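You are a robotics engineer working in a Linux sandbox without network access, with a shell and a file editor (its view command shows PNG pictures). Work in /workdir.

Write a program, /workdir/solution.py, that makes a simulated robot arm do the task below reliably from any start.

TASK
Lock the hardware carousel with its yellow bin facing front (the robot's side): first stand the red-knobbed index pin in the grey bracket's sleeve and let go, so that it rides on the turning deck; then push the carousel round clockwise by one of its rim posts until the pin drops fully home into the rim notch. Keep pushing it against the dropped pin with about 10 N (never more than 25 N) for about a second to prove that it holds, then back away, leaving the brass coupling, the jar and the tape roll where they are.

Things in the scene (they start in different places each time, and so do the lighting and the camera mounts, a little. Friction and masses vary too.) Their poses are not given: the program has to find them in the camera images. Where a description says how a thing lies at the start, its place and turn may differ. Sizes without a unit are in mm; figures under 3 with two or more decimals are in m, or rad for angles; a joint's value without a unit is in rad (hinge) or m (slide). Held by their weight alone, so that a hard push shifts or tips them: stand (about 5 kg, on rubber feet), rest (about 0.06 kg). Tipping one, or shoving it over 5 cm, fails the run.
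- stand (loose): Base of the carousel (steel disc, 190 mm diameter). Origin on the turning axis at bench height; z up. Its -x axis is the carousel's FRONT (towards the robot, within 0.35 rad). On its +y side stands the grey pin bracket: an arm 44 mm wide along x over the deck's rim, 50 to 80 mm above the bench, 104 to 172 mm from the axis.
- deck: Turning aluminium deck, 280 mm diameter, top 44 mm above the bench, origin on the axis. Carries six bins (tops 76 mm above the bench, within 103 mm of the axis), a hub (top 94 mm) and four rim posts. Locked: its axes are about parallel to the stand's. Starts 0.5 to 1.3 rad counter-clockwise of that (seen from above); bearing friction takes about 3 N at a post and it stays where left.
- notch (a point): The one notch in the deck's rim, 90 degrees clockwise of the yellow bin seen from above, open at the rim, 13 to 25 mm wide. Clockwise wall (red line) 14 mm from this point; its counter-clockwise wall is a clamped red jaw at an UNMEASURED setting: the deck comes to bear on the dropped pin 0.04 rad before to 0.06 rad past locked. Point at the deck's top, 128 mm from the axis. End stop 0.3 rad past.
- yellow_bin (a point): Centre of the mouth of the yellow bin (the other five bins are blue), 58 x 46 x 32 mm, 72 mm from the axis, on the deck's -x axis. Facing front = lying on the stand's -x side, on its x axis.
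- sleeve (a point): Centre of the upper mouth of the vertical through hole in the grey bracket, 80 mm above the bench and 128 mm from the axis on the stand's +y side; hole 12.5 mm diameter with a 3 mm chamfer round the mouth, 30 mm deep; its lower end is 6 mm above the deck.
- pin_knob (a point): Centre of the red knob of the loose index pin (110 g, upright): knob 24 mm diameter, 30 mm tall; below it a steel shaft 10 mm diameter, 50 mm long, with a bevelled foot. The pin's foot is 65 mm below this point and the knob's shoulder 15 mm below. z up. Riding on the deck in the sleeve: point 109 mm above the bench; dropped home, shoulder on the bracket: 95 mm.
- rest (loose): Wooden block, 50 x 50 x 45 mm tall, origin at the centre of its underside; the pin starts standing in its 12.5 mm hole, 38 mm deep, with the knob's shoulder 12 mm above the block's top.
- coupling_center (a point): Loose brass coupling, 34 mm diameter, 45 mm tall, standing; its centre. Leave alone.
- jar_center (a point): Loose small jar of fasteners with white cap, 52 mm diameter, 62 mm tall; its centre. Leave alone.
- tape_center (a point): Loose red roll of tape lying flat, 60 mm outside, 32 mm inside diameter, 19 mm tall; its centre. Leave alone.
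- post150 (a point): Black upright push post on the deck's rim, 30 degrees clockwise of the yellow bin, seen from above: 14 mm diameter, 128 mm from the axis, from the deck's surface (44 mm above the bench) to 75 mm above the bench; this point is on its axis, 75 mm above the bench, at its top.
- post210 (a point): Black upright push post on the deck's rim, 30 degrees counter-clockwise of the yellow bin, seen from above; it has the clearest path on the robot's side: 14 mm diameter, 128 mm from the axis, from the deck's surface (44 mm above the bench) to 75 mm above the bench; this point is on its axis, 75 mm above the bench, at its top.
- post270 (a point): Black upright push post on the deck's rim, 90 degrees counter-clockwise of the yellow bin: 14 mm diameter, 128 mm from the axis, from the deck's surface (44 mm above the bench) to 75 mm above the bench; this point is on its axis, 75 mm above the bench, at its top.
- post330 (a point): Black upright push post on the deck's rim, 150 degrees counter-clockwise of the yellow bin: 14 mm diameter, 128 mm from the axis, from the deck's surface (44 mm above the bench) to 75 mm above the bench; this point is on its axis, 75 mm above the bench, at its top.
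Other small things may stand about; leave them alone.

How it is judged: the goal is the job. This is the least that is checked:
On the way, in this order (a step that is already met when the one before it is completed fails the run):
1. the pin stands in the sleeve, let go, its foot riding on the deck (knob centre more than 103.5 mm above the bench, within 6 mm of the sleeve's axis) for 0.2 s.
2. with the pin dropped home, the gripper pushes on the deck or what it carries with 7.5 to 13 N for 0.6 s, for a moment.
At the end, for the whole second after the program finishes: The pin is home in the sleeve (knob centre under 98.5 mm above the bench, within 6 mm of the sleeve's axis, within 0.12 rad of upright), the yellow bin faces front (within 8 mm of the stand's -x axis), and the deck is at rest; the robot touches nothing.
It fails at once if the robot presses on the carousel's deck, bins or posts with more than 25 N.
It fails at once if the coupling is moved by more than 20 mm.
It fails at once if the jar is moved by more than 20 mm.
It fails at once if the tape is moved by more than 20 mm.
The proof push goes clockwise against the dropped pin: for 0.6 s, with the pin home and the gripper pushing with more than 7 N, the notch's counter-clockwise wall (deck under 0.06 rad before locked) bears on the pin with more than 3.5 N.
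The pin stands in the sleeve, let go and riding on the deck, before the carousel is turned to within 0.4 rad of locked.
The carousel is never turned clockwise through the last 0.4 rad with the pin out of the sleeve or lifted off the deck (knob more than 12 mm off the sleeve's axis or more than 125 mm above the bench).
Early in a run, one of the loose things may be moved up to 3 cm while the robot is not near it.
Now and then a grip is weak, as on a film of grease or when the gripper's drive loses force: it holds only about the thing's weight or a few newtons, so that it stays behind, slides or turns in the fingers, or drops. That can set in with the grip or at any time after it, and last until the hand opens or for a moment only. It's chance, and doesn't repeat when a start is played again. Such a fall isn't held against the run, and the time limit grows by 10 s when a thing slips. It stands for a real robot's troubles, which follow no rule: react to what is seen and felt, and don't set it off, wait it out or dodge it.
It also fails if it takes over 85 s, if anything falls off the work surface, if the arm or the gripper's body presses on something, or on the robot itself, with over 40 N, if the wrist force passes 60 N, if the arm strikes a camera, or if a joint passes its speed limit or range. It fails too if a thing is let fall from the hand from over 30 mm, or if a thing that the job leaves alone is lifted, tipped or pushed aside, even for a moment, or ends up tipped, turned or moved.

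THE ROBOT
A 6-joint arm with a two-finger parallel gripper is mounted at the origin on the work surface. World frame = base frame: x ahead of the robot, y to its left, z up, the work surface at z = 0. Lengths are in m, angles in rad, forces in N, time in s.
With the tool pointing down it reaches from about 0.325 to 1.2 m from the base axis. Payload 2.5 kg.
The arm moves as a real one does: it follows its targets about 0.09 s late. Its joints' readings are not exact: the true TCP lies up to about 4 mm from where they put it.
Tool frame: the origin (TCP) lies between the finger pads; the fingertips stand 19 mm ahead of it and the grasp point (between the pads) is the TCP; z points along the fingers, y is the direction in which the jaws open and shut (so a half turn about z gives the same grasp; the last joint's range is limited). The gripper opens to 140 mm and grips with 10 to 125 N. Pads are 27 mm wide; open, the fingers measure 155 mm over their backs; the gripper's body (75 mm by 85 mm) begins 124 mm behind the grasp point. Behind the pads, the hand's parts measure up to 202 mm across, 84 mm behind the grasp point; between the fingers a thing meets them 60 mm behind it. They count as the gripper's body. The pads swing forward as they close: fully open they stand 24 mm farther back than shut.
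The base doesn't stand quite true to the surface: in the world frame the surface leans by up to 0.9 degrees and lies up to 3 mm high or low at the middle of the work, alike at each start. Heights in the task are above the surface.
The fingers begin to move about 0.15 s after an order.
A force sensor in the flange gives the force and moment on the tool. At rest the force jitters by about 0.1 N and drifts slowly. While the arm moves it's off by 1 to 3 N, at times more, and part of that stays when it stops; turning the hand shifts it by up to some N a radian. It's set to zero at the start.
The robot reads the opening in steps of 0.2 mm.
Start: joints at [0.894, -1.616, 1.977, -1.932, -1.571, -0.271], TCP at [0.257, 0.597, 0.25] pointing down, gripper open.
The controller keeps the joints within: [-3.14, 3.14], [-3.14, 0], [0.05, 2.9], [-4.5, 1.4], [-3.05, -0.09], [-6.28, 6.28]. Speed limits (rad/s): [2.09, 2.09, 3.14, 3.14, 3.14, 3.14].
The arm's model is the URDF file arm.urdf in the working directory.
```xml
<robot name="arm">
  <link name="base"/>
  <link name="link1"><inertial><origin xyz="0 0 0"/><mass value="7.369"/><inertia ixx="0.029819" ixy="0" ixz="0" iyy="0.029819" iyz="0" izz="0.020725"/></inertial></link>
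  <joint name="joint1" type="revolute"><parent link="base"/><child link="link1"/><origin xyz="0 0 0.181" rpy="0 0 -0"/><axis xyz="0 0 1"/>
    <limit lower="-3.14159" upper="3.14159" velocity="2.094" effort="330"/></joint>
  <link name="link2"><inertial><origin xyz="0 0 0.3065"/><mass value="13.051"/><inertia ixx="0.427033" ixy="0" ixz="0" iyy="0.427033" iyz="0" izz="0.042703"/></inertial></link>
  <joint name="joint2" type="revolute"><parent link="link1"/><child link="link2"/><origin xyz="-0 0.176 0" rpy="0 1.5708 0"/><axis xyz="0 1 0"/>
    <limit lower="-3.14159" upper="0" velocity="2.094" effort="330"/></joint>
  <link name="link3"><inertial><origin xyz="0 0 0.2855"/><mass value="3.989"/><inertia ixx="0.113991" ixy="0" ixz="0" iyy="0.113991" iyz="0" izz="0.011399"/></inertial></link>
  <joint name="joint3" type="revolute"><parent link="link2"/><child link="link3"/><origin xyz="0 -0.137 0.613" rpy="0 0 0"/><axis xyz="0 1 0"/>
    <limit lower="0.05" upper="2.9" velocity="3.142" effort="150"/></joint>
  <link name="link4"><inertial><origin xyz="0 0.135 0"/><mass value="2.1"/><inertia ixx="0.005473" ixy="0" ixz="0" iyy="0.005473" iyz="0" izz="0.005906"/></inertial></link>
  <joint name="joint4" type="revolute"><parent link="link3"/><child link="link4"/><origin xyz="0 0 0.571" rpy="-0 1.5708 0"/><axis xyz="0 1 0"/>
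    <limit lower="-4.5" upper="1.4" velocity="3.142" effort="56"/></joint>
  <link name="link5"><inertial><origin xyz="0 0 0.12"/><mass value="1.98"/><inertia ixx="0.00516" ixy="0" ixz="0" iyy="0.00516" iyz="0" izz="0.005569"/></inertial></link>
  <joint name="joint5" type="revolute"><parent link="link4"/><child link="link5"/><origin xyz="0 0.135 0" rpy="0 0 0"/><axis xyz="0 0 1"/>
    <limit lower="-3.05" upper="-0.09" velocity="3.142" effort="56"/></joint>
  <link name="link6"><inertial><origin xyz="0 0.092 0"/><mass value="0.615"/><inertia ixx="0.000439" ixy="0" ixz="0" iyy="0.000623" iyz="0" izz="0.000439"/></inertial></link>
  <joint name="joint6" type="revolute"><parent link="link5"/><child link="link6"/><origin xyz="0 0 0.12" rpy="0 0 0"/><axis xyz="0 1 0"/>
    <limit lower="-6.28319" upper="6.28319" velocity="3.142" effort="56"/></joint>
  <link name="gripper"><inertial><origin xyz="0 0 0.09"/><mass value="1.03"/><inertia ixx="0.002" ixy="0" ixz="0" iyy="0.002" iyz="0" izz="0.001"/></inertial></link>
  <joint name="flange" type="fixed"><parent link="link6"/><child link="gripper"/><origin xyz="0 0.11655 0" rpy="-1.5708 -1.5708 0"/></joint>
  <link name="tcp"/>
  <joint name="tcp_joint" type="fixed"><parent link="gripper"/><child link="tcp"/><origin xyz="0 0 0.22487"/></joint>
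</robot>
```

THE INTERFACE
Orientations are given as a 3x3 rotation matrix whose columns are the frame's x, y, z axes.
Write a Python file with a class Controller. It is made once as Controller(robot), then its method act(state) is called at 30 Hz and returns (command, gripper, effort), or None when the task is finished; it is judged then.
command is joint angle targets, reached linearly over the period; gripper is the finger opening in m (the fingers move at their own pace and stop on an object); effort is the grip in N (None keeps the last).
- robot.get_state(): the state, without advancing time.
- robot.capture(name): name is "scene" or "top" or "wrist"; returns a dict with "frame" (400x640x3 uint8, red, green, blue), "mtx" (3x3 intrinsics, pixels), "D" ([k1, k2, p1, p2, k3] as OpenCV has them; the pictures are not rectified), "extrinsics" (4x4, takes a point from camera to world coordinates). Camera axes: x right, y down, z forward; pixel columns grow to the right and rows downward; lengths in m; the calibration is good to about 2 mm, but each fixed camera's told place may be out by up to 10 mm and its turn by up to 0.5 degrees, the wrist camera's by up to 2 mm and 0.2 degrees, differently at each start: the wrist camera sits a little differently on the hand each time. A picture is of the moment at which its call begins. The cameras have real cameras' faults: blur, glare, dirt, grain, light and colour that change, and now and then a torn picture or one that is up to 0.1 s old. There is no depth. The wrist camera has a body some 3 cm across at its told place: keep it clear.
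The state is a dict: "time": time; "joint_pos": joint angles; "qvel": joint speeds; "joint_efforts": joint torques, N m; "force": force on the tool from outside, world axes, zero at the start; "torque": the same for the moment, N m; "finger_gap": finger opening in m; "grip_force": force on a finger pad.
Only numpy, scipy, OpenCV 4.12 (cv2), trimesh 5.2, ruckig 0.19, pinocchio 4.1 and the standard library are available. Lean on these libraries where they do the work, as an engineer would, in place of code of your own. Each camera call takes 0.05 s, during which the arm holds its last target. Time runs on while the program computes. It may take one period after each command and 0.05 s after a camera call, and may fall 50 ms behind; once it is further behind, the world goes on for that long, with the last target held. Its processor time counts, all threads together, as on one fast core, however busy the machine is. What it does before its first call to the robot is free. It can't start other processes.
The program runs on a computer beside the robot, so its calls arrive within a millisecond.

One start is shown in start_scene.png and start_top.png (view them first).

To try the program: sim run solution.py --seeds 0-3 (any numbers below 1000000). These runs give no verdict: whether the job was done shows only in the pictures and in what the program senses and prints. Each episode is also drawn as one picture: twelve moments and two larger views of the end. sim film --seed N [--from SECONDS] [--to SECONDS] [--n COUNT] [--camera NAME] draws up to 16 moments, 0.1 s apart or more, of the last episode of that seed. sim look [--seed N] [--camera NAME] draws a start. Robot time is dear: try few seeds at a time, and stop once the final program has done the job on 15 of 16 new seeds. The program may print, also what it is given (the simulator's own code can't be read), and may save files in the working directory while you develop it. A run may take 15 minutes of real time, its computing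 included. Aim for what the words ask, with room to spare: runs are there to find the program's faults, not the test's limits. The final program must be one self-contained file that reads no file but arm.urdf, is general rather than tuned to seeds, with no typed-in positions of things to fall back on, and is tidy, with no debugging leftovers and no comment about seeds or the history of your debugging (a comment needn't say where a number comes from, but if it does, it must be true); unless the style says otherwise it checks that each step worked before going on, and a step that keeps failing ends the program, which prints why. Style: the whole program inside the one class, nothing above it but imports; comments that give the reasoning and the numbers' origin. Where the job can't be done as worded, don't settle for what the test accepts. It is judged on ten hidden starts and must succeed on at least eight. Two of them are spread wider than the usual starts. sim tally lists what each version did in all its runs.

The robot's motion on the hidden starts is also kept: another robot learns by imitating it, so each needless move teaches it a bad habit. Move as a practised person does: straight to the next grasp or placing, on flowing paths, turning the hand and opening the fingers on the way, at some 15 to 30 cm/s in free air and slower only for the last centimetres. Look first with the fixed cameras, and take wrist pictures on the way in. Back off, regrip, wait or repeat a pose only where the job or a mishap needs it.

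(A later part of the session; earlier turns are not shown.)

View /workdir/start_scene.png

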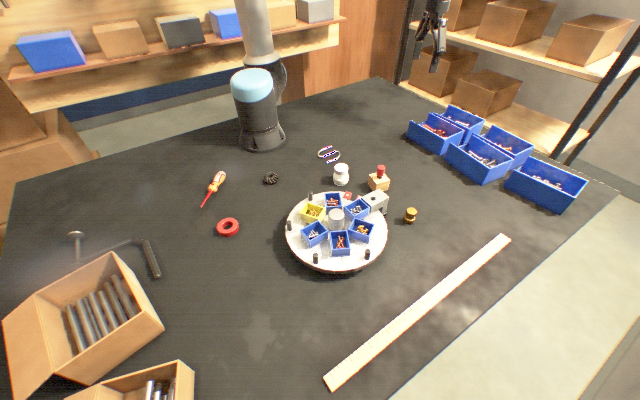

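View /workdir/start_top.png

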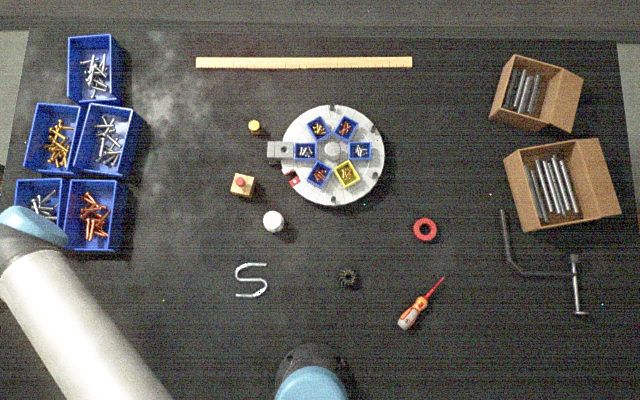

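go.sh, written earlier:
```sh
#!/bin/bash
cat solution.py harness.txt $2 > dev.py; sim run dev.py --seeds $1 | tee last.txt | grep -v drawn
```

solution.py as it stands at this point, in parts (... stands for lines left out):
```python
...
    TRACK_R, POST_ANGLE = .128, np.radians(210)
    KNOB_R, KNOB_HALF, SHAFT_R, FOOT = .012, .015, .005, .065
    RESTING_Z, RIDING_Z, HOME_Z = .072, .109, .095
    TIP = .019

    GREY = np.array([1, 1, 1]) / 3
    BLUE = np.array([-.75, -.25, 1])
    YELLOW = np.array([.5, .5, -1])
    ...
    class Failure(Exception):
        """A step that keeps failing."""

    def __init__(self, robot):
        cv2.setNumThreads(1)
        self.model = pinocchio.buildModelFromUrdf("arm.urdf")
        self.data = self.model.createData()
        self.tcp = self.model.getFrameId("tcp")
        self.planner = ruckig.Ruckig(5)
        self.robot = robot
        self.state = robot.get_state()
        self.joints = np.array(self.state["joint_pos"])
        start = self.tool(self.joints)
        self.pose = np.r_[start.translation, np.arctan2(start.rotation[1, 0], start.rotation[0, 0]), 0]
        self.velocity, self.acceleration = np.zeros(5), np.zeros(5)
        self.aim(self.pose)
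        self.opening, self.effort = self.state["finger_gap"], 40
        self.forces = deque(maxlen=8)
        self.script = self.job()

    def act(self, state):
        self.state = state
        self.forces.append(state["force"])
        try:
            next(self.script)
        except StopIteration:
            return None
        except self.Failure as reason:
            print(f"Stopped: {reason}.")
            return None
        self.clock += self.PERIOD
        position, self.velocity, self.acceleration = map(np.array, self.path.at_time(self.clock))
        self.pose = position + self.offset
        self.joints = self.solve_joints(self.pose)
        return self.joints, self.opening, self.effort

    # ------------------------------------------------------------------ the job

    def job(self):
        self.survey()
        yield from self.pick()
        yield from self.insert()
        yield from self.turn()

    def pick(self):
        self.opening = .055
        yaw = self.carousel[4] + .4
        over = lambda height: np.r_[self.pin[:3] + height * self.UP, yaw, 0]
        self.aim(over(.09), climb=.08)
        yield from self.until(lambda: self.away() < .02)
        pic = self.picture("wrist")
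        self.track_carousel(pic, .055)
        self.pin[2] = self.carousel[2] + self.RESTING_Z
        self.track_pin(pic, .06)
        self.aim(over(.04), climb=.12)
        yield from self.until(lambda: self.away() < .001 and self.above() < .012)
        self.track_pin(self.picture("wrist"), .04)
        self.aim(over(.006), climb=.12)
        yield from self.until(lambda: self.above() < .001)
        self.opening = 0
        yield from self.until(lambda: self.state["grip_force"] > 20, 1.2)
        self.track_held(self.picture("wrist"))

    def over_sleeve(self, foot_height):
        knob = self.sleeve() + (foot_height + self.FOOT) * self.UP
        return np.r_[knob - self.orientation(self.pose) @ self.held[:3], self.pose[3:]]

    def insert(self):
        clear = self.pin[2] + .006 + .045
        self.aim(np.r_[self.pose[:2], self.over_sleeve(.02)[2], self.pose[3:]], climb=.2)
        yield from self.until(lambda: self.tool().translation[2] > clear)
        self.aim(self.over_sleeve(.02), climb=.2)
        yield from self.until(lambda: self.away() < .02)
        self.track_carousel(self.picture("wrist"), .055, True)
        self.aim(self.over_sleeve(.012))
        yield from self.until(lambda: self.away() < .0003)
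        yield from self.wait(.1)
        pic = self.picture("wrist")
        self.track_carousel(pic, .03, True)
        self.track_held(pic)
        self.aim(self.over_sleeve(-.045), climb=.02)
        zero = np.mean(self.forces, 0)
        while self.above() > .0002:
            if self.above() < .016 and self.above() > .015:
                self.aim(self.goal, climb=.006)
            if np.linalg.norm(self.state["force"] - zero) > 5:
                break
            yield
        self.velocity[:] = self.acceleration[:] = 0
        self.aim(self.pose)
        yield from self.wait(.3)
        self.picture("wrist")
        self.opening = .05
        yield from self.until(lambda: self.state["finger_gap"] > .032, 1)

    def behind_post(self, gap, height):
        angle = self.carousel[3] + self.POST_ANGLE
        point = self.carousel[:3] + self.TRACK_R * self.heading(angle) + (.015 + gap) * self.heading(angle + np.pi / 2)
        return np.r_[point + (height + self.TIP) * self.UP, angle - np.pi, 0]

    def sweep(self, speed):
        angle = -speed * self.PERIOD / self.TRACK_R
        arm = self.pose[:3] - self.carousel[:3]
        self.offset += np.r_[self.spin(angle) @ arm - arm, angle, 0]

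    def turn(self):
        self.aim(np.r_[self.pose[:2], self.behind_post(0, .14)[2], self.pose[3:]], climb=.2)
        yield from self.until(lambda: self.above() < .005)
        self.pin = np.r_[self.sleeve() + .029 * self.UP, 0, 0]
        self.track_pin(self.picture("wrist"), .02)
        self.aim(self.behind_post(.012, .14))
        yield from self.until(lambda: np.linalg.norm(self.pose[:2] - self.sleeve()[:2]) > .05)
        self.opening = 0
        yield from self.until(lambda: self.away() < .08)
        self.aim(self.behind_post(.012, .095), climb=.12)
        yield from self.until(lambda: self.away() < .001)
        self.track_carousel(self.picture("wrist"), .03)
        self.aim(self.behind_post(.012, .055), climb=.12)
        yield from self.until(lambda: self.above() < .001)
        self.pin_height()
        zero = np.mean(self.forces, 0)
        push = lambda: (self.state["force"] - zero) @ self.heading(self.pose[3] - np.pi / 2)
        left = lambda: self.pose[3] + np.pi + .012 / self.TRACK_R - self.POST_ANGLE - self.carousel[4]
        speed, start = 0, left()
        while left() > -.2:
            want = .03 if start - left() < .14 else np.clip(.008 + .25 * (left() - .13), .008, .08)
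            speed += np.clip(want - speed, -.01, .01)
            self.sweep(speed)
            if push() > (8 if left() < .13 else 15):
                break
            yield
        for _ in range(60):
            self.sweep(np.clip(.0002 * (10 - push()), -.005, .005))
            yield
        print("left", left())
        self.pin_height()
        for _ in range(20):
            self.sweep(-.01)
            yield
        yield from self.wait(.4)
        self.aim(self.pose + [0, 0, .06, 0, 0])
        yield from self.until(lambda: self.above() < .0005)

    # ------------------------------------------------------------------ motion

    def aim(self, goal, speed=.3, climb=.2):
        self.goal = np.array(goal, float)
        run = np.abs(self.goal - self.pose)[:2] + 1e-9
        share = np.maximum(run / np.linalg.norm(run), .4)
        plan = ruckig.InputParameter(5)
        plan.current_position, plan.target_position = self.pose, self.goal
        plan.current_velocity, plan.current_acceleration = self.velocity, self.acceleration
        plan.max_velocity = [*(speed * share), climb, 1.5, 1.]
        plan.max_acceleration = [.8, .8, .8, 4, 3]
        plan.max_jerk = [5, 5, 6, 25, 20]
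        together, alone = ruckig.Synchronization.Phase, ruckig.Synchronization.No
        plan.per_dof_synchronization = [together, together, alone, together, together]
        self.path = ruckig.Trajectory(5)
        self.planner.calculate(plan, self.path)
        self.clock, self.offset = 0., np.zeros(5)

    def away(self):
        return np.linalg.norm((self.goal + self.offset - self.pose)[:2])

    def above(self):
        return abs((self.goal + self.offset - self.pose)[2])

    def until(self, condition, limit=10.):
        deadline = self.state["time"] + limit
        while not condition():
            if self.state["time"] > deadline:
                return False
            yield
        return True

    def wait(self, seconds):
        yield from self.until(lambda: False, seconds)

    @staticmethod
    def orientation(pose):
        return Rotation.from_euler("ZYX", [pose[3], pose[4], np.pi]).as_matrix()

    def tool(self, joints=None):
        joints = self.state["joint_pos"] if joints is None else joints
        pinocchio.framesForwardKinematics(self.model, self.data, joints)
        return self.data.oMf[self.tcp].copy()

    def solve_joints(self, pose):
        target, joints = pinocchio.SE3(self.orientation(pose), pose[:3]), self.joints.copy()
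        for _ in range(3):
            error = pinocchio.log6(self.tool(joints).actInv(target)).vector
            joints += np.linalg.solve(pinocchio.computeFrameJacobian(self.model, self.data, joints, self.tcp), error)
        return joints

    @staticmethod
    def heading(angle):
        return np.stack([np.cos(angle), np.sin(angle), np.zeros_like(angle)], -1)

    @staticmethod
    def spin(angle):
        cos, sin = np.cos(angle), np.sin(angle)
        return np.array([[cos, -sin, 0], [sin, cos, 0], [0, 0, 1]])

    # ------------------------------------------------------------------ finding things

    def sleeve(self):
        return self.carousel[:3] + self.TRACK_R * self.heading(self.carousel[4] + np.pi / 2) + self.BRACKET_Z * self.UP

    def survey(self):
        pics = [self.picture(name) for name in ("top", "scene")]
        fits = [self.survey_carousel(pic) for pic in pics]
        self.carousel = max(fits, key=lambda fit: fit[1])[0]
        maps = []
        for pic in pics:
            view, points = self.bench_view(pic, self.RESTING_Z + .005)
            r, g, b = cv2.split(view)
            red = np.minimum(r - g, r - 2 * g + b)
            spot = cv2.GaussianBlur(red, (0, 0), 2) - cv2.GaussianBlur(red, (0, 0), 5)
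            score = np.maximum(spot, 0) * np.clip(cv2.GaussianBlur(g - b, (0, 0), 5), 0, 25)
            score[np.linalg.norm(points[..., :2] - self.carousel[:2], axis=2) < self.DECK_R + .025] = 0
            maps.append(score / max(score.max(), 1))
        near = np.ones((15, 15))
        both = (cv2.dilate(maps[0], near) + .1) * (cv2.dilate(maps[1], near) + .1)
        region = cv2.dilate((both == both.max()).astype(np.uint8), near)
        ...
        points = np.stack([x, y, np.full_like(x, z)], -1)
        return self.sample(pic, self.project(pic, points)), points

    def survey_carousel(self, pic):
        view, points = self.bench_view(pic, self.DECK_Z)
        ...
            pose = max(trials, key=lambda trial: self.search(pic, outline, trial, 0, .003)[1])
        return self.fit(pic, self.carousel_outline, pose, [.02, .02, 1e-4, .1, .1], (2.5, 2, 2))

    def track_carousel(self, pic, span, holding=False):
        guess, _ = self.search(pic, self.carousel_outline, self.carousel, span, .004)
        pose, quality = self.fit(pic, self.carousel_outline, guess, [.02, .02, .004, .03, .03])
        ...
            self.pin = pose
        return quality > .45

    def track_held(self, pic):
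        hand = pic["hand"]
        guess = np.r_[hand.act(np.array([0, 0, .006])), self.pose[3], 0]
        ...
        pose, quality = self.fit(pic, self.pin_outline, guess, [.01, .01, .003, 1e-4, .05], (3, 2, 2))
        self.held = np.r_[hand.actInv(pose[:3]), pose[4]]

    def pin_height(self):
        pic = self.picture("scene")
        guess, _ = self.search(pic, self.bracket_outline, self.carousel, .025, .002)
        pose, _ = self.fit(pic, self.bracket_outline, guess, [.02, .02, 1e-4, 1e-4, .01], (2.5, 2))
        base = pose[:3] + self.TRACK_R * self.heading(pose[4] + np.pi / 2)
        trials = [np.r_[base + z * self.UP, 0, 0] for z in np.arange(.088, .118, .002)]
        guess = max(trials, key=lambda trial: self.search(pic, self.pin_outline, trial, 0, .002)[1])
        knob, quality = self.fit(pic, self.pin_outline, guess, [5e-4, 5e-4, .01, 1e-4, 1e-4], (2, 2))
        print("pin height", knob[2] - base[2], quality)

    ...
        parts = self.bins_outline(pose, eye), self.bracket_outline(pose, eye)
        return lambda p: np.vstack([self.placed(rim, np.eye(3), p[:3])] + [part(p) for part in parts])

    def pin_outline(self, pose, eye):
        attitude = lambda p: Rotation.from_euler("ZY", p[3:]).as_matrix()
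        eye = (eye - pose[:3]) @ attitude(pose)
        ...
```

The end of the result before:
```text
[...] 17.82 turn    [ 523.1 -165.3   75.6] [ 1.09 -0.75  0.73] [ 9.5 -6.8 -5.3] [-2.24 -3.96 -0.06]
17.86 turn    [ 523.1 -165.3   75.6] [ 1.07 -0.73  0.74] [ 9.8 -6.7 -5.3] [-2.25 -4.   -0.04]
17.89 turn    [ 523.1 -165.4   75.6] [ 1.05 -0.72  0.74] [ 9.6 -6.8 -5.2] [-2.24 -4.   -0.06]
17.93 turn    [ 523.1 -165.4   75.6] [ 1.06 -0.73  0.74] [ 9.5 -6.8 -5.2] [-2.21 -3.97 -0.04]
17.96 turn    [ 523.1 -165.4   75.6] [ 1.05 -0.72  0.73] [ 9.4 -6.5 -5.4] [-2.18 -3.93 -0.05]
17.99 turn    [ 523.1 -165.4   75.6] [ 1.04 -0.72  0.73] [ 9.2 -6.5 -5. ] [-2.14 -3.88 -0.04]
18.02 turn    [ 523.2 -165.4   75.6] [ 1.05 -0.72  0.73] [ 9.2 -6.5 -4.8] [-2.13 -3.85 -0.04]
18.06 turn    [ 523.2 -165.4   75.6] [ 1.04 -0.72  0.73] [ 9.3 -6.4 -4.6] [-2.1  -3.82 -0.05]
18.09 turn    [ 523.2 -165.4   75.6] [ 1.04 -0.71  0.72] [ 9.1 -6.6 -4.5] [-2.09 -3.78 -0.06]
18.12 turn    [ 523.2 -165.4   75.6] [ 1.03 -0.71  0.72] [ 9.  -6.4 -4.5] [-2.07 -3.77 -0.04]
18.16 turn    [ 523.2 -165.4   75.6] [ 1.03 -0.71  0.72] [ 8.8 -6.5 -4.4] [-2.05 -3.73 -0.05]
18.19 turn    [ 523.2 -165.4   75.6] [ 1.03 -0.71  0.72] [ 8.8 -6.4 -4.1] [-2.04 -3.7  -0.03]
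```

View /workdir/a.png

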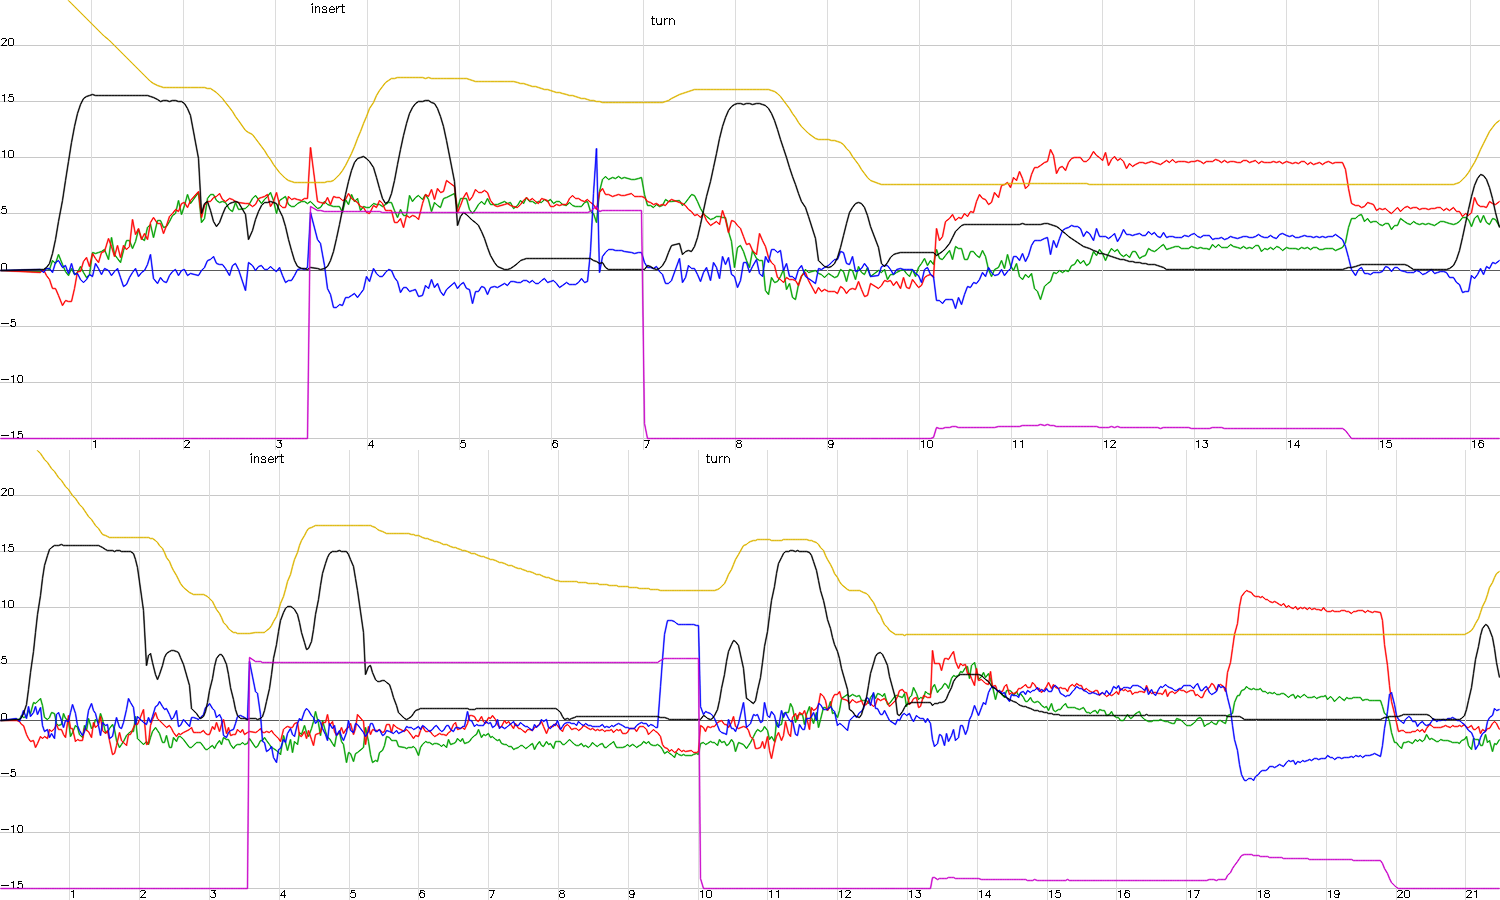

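```bash
cd /workdir; python - <<'E'
s=open('solution.py').read()
a=s.index('    def __init__'); b=s.index('    def until')
new='''    def __init__(self, robot):
        cv2.setNumThreads(1)
        self.model = pinocchio.buildModelFromUrdf("arm.urdf")
        self.data = self.model.createData()
        self.tcp = self.model.getFrameId("tcp")
        self.robot = robot
        self.state = robot.get_state()
        self.joints = np.array(self.state["joint_pos"])
        start = self.tool()
        self.pose = np.r_[start.translation, np.arctan2(start.rotation[1, 0], start.rotation[0, 0]), 0]
        self.velocity, self.acceleration = np.zeros(5), np.zeros(5)
        self.aim(self.pose)
        self.opening = self.state["finger_gap"]
        self.forces = deque(maxlen=6)
        self.script = self.job()

    def act(self, state):
        self.state = state
        self.forces.append(state["force"])
        try:
            next(self.script)
        except StopIteration:
            return None
        except self.Failure as reason:
            print(f"Stopped: {reason}.")
            return None
        self.clock += self.PERIOD
        for axes, path in self.paths:
            self.pose[axes], self.velocity[axes], self.acceleration[axes] = path.at_time(self.clock)
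        self.pose += self.offset
        self.joints = self.solve_joints(self.pose)
        return self.joints, self.opening, self.GRIP

    # ------------------------------------------------------------------ the job

    def job(self):
        self.survey()
        for _ in range(4):
            if (yield from self.pick()) and (yield from self.insert()):
                break
            print("lost", self.state["time"])
            self.aim(self.pose)
            yield from self.wait(1)
            for n in ("wrist", "top", "scene"): self.picture(n)
            raise self.Failure("lost")
        yield from self.turn()

    def pick(self):
        self.opening = .055
        yaw = self.carousel[4] + .4
        over = lambda height: np.r_[self.pin[:3] + height * self.UP, yaw, 0]
        self.aim(over(.09), climb=.07)
        yield from self.until(lambda: self.away() < .04)
        self.aim(over(.04), climb=.1)
        yield from self.until(lambda: self.away() < .002)
        for look in range(5):
            before = self.pin
            seen = self.track_pin(self.picture("wrist"), .06)
            if seen and look and np.linalg.norm(self.pin - before) < .008:
                break
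            self.aim(over(.04), climb=.1)
            yield from self.until(lambda: self.away() < .0005 and self.above() < .008)
        else:
            return False
        self.aim(over(.006), climb=.1)
        yield from self.until(lambda: self.above() < .003)
        self.opening = 0
        yield from self.until(lambda: self.state["finger_gap"] < .025, 1.2)
        yield
        yield
        self.held = np.r_[self.tool().actInv(self.pin[:3]), 0]
        self.track_held(self.picture("wrist"), [.004, .004, .001])
        return self.holding()

    def holding(self):
        return .015 < self.state["finger_gap"] < .03

    def over_sleeve(self, foot_height):
        knob = self.sleeve() + (foot_height + self.FOOT) * self.UP
        return np.r_[knob - self.orientation(self.pose) @ self.held[:3], self.pose[3:]]

    def carry(self, condition):
        yield from self.until(lambda: condition() or not self.holding())
        return self.holding()

    def insert(self):
        clear = self.pose[2] + .045
        self.aim(np.r_[self.pose[:2], self.over_sleeve(.022)[2], self.pose[3:]])
        if not (yield from self.carry(lambda: self.pose[2] > clear)):
            return False
        self.aim(self.over_sleeve(.022))
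        if not (yield from self.carry(lambda: self.away() < .012)):
            return False
        for look in range(6):
            before, pic = self.over_sleeve(0), self.picture("wrist")
            seen = self.track_carousel(pic, .055) & self.track_held(pic, [.002, .002, .003])
            if seen and look and np.linalg.norm(self.over_sleeve(0) - before) < .012:
                break
            self.aim(self.over_sleeve(.012), climb=.05)
            if not (yield from self.carry(lambda: self.away() < .0002 and self.above() < .001)):
                return False
            yield from self.wait(.06)
        else:
            return False
        if not (yield from self.lower()):
            return False
        self.track_held(self.picture("wrist"), [.002, .002, .003])
        self.opening = .05
        yield from self.until(lambda: self.state["finger_gap"] > .03, 1)
        self.pin = np.r_[self.sleeve() + (self.RIDING_Z - self.BRACKET_Z) * self.UP, 0, 0]
        return self.track_pin(self.picture("wrist"), .008)

    def lower(self):
        mouth, depth = self.over_sleeve(0), self.BRACKET_Z - self.DECK_Z
        self.aim(np.r_[mouth[:2], self.pose[2], mouth[3:]])
        zero, speed, stuck = np.mean(self.forces, 0), 0, 0
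        while stuck < 1.5 and self.holding():
            force = self.state["force"] - zero
            sunk = mouth[2] - self.pose[2]
            if sunk > depth + .005 or force[2] > 2.5 and sunk > depth - .007:
                self.offset[2] += self.tool().translation[2] - self.pose[2]
                yield
                return True
            if force[2] > 2.5:
                speed, stuck = .0004 * (8 - force[2]), stuck + self.PERIOD
            else:
                to_chamfer, to_deck = max(-sunk, sunk - .007, 0), max(depth - .002 - sunk, 0)
                speed = min(speed + .3 * self.PERIOD, .018 + 4 * to_chamfer, .009 + 3.5 * to_deck, .06)
            sideways = force[:2] - np.clip(force[:2], -1.2, 1.2)
            self.offset[:3] += np.r_[.001 * sideways * (sunk > -.003), -speed] * self.PERIOD
            yield
        return False

    def behind_post(self, gap, height):
        angle = self.carousel[3] + self.POST_ANGLE
        point = self.carousel[:3] + self.TRACK_R * self.heading(angle) + (.015 + gap) * self.heading(angle + np.pi / 2)
        return np.r_[point + (height + self.TIP) * self.UP, angle - np.pi, 0]

    def sweep(self, speed):
        angle = -speed * self.PERIOD / self.TRACK_R
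        arm = self.pose[:3] - self.carousel[:3]
        self.offset += np.r_[self.spin(angle) @ arm - arm, angle, 0]

    def wrist_push(self, force):
        return force @ self.heading(self.pose[3] - np.pi / 2)

    def to_lock(self):
        arm = self.pose[:2] - self.carousel[:2]
        post = np.arctan2(arm[1], arm[0]) - np.arctan(.015 / self.TRACK_R)
        return (post - self.POST_ANGLE - self.carousel[4] + np.pi) % (2 * np.pi) - np.pi

    def turn(self):
        cruise = self.behind_post(.008, .14)
        self.aim(np.r_[self.pose[:2], cruise[2], self.pose[3:]])
        yield from self.until(lambda: self.above() < .018)
        self.aim(cruise)
        yield from self.until(lambda: np.linalg.norm(self.pose[:2] - self.sleeve()[:2]) > .03)
        self.opening = 0
        yield from self.until(lambda: self.away() < .06)
        self.aim(self.behind_post(.008, .085), climb=.12)
        yield from self.until(lambda: self.away() < .0005)
        self.track_carousel(self.picture("wrist"), .03)
        self.aim(self.behind_post(.008, .055), climb=.12)
        yield from self.until(lambda: self.above() < .002)
        self.pin_height()
        zero, drag = self.wrist_push(np.mean(self.forces, 0)), 4
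        speed, start = 0, self.to_lock()
        while self.to_lock() > -.15:
            left = self.to_lock()
            want = .03 if start - left < .09 else np.clip(.012 + .45 * (left - .09), .012, .1)
            speed += np.clip(want - speed, -.012, .012)
            reading = self.wrist_push(self.state["force"])
            push = reading - zero
            if push > (drag + 2.5 if left < .09 else 15):
                break
            zero += .25 * (push - 2 * self.state["grip_force"])
            drag += .1 * (push - drag)
            self.sweep(speed)
            yield
        held = 0
        while held < 1.1:
            push = self.wrist_push(self.state["force"]) - zero
            held = held + self.PERIOD if abs(push - 9.5) < 1.5 else 0
            self.sweep(np.clip(.0005 * (9.5 - push), -.005, .005))
            yield
        print("left", self.to_lock())
        self.pin_height()
        pressed, pad = self.wrist_push(np.mean(self.forces, 0)), self.state["grip_force"]
        self.aim(self.pose + np.r_[.012 * self.heading(self.pose[3] + np.pi / 2), 0, 0], speed=.05)
        yield from self.until(lambda: self.away() < .001)
        print("proof", pressed - self.wrist_push(np.mean(list(self.forces)[-2:], 0)), 2 * pad)
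        self.aim(self.goal + [0, 0, .06, 0, 0])
        yield from self.until(lambda: self.above() < .0002)
        yield from self.wait(.1)

    # ------------------------------------------------------------------ motion

    def aim(self, goal, speed=.3, climb=.2):
        self.goal = np.array(goal, float)
        run = np.abs(self.goal - self.pose)[:2] + 1e-9
        share = np.maximum(run / np.linalg.norm(run), .4)
        limits = np.array([[*(speed * share), climb, 1.5, 1.], [.8, .8, .8, 4, 3], [5, 5, 6, 25, 20]])
        self.paths, self.clock, self.offset = [], 0., np.zeros(5)
        for axes in ([0, 1, 3, 4], [2]):
            plan, path = ruckig.InputParameter(len(axes)), ruckig.Trajectory(len(axes))
            plan.current_position, plan.target_position = self.pose[axes], self.goal[axes]
            plan.current_velocity, plan.current_acceleration = self.velocity[axes], self.acceleration[axes]
            plan.max_velocity, plan.max_acceleration, plan.max_jerk = limits[:, axes]
            plan.synchronization = ruckig.Synchronization.Phase
            ruckig.Ruckig(len(axes)).calculate(plan, path)
            self.paths.append((axes, path))

    def away(self):
        return np.linalg.norm((self.goal + self.offset - self.pose)[:2])

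    def above(self):
        return abs((self.goal + self.offset - self.pose)[2])

'''
s=s[:a]+new+s[b:]
s=s.replace("    TIP = .019\n","    TIP = .019\n    GRIP = 40\n")
s=s.replace("def track_carousel(self, pic, span, holding=False)","def track_carousel(self, pic, span)")
a=s.index('    def track_held'); b=s.index('    def pin_height')
s=s[:a]+'''    def track_held(self, pic, spread):
        hand = pic["hand"]
        guess = np.r_[hand.act(self.held[:3]), self.pose[3], 0]
        guess, _ = self.search(pic, self.pin_outline, guess, .006, .001)
        pose, quality = self.fit(pic, self.pin_outline, guess, [*spread, 1e-4, 1e-4], (3, 2, 2))
        if quality > .45:
            self.held = np.r_[hand.actInv(pose[:3]), pose[4]]
        return quality > .45

'''+s[b:]
s=s.replace("self.search(pic, self.pin_outline, trial, 0, .002)","self.search(pic, self.shoulder_outline, trial, 0, .002)").replace("self.fit(pic, self.pin_outline, guess, [5e-4","self.fit(pic, self.shoulder_outline, guess, [5e-4")
s=s.replace("    def pin_outline(",'''    def shoulder_outline(self, pose, eye):
        bearing = np.arctan2(*(eye - pose[:3])[1::-1])
        rows = self.arc(-self.KNOB_HALF * self.UP, self.KNOB_R, self.heading(bearing + np.linspace(-1, 1, 13)), self.RED)
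        return lambda p: self.placed(rows, np.eye(3), p[:3])

    def pin_outline(''')
open('solution.py','w').write(s)
E
cat > rep.py <<'E'
from off import *
ims=[];pl=[]
for f in last():
    print(f);show(f,ims,('survey_carousel',));pl.append(plot(load(f)[0]))
grid([cv2.resize(i,(240,240),interpolation=cv2.INTER_AREA) for i in ims],8,'a.png');cv2.imwrite('b.png',np.vstack(pl))
E
./go.sh 2-5; python rep.py
```

View /workdir/a.png

View /workdir/b.png

```text
seed 2: ran (17.81 s, 0.24 s of it while the program computed)
  peaks (forces smoothed over 0.04 s; joint_speed as a share of its limit): {'wrist_N': 22.15, 'joint_speed': 0.57}
  printed:
    pin height 0.11101342248992269 1.0
    left -0.07143144582960037
    pin height 0.0983388453878102 1.0
    proof -10.591807484452463 9.828670620918274
    runs/218163414.pkl
seed 3: ran (17.04 s, 0.24 s of it while the program computed)
  peaks (forces smoothed over 0.04 s; joint_speed as a share of its limit): {'wrist_N': 21.09, 'joint_speed': 0.37}
  printed:
    pin height 0.11263615410719188 1.0
    left -0.035734953140638126
    pin height 0.09921548405458602 1.0
    proof -9.052993720085144 9.648640751838684
    runs/218164620.pkl
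seed 4: ran (17.37 s, 0.21 s of it while the program computed)
  peaks (forces smoothed over 0.04 s; joint_speed as a share of its limit): {'wrist_N': 27.98, 'joint_speed': 0.57}
  printed:
    pin height 0.11181795315080514 1.0
    left -0.0281074294928656
    pin height 0.09794152581933077 1.0
    proof -17.872271828477228 9.179391860961914
    runs/218168165.pkl
seed 5: ran (17.34 s, 0.12 s of it while the program computed)
  peaks (forces smoothed over 0.04 s; joint_speed as a share of its limit): {'wrist_N': 23.97, 'joint_speed': 0.44}
  printed:
    pin height 0.10835099225133649 0.6923076923076923
    left -0.026041177605300447
    pin height 0.09880801200588778 1.0
    proof -9.58165956154864 9.500595331192017
    runs/218162930.pkl
4 run
runs/218163414.pkl
 2.24 wrist track_pin        pin_outl [ 0.5609  0.2609  0.0717 -0.      0.    ] q=0.82 
 2.66 wrist track_pin        pin_outl [ 0.5606  0.2608  0.0713 -0.      0.    ] q=0.85 
 3.58 wrist track_held       pin_outl [0.5607 0.2604 0.0713 0.1087 0.    ] q=0.77 [-0.1379  0.4776  6.1039]
 5.12 wrist track_carousel   carousel [ 0.5832 -0.0863  0.0022  0.6961 -0.287 ] q=0.81 
 5.12 wrist track_held       pin_outl [0.5978 0.055  0.1668 0.1087 0.    ] q=0.53 [-0.368   0.6076  6.2665]
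 5.67 wrist track_carousel   carousel [ 0.5832 -0.0862  0.0012  0.6962 -0.2831] q=0.90 
 5.67 wrist track_held       pin_outl [0.6189 0.0363 0.1593 0.1087 0.    ] q=0.62 [-0.3894  0.4794  5.9765]
 7.92 wrist track_held       pin_outl [0.6193 0.0367 0.108  0.1087 0.    ] q=0.61 [-0.2315  0.5247  6.1683]
 8.18 wrist track_pin        pin_outl [ 0.6194  0.0355  0.1094 -0.      0.    ] q=0.83 
 9.93 wrist track_carousel   carousel [ 0.5845 -0.0872  0.0004  0.7    -0.2831] q=0.83 
10.47 scene pin_height       bracket_ [ 0.5817 -0.0835  0.0004  0.7    -0.2837] q=0.83 
10.47 scene pin_height       shoulder [0.6175 0.0394 0.1114 0.     0.    ] q=1.00 
15.29 scene pin_height       bracket_ [ 0.5821 -0.0833  0.0004  0.7    -0.2831] q=0.81 
15.29 scene pin_height       shoulder [0.6179 0.0396 0.0987 0.     0.    ] q=1.00 
runs/218164620.pkl
 2.61 wrist track_pin        pin_outl [0.6089 0.1648 0.0719 0.     0.    ] q=0.90 
 3.02 wrist track_pin        pin_outl [ 0.6087  0.1648  0.0718 -0.      0.    ] q=0.95 
 4.04 wrist track_held       pin_outl [0.6092 0.1641 0.0717 0.4465 0.    ] q=0.63 [0.0291 0.7749 6.2848]
 5.29 wrist track_carousel   carousel [ 0.607  -0.1054  0.0022  0.6245  0.0517] q=0.83 
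 5.29 wrist track_held       pin_outl [0.5849 0.0512 0.1661 0.4465 0.    ] q=0.50 [-0.2694  0.576   7.1012]
 5.88 wrist track_carousel   carousel [ 0.6078 -0.1067  0.0011  0.6351  0.061 ] q=0.89 
 5.88 wrist track_held       pin_outl [0.5999 0.0234 0.1588 0.4465 0.    ] q=0.52 [-0.0011 -0.0383  7.344 ]
 8.12 wrist track_held       pin_outl [0.6002 0.0202 0.108  0.4465 0.    ] q=0.42 [-0.3813  0.7254  7.4695]
 8.38 wrist track_pin        pin_outl [ 0.6005  0.0198  0.1091 -0.      0.    ] q=0.71 
10.12 wrist track_carousel   carousel [ 0.6074 -0.1072  0.0014  0.6402  0.061 ] q=0.83 
10.64 scene pin_height       bracket_ [ 0.6114 -0.1103  0.0014  0.6402  0.0603] q=0.92 
10.64 scene pin_height       shoulder [0.6036 0.0174 0.114  0.     0.    ] q=1.00 
14.56 scene pin_height       bracket_ [ 0.6104 -0.1109  0.0014  0.6402  0.0605] q=0.86 
14.56 scene pin_height       shoulder [0.6027 0.0168 0.1006 0.     0.    ] q=1.00 
runs/218168165.pkl
 2.41 wrist track_pin        pin_outl [0.5542 0.1803 0.0717 0.     0.    ] q=0.85 
 2.79 wrist track_pin        pin_outl [0.554  0.1803 0.0711 0.     0.    ] q=0.85 
 3.64 wrist track_held       pin_outl [0.5539 0.179  0.0709 0.1037 0.    ] q=0.68 [-0.3704  1.2052  6.3456]
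 4.83 wrist track_carousel   carousel [ 0.6166 -0.0633 -0.0003  0.6982 -0.2877] q=0.78 
 4.83 wrist track_held       pin_outl [0.6098 0.09   0.1651 0.1037 0.    ] q=0.71 [-1.0959  1.2928  8.2428]
 5.51 wrist track_carousel   carousel [ 0.6165 -0.0636 -0.0012  0.6985 -0.2841] q=0.84 
 5.51 wrist track_held       pin_outl [0.6517 0.0594 0.1547 0.1037 0.    ] q=0.71 [-1.8955  1.5204 10.1703]
 7.99 wrist track_held       pin_outl [0.6518 0.0595 0.1011 0.1037 0.    ] q=0.81 [-2.492   1.2477 12.3   ]
 8.24 wrist track_pin        pin_outl [ 0.6534  0.0595  0.1069 -0.      0.    ] q=0.79 
 9.99 wrist track_carousel   carousel [ 0.6153 -0.0627 -0.0011  0.7065 -0.2841] q=0.82 
10.51 scene pin_height       bracket_ [ 0.6049 -0.06   -0.0011  0.7065 -0.2858] q=0.86 
10.51 scene pin_height       shoulder [0.6411 0.0629 0.1107 0.     0.    ] q=1.00 
14.89 scene pin_height       bracket_ [ 0.6054 -0.0603 -0.0011  0.7065 -0.2853] q=0.78 
14.89 scene pin_height       shoulder [0.6415 0.0626 0.0968 0.     0.    ] q=1.00 
runs/218162930.pkl
 2.16 wrist track_pin        pin_outl [0.5013 0.2101 0.0718 0.     0.    ] q=0.85 
 2.58 wrist track_pin        pin_outl [0.5008 0.2101 0.0714 0.     0.    ] q=0.87 
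 3.49 wrist track_held       pin_outl [0.5009 0.2098 0.0715 0.2415 0.    ] q=0.58 [-0.0662  0.2853  6.0225]
 5.17 wrist track_carousel   carousel [ 0.5055 -0.172   0.0034  0.3959 -0.147 ] q=0.79 
 5.17 wrist track_held       pin_outl [ 0.5404 -0.0359  0.1671  0.2415  0.    ] q=0.53 [-0.7992  0.4348  5.8108]
 5.83 wrist track_carousel   carousel [ 0.5057 -0.1728  0.002   0.4    -0.1488] q=0.81 
 5.83 wrist track_held       pin_outl [ 0.5253 -0.0458  0.1604  0.2415  0.    ] q=0.44 [0.0745 1.0023 5.6697]
 6.08 wrist track_carousel   carousel [ 0.5056 -0.1728  0.002   0.399  -0.1488] q=0.78 
 6.08 wrist track_held       pin_outl [ 0.5254 -0.0467  0.1591  0.2415  0.    ] q=0.48 [-0.0675  1.3837  6.0435]
 8.32 wrist track_held       pin_outl [ 0.5246 -0.0449  0.1092  0.2415  0.    ] q=0.52 [ 0.1235 -0.0106  5.641 ]
 8.57 wrist track_pin        pin_outl [ 0.525  -0.0468  0.1104 -0.      0.    ] q=0.71 
10.29 wrist track_carousel   carousel [ 0.5055 -0.1721  0.001   0.3977 -0.1488] q=0.76 
10.88 scene pin_height       bracket_ [ 0.5011 -0.1753  0.001   0.3977 -0.1497] q=0.92 
10.88 scene pin_height       shoulder [ 0.5202 -0.0487  0.1094  0.      0.    ] q=0.69 
14.82 scene pin_height       bracket_ [ 0.5016 -0.1754  0.001   0.3977 -0.1495] q=0.83 
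14.82 scene pin_height       shoulder [ 0.5206 -0.0489  0.0998  0.      0.    ] q=1.00
```

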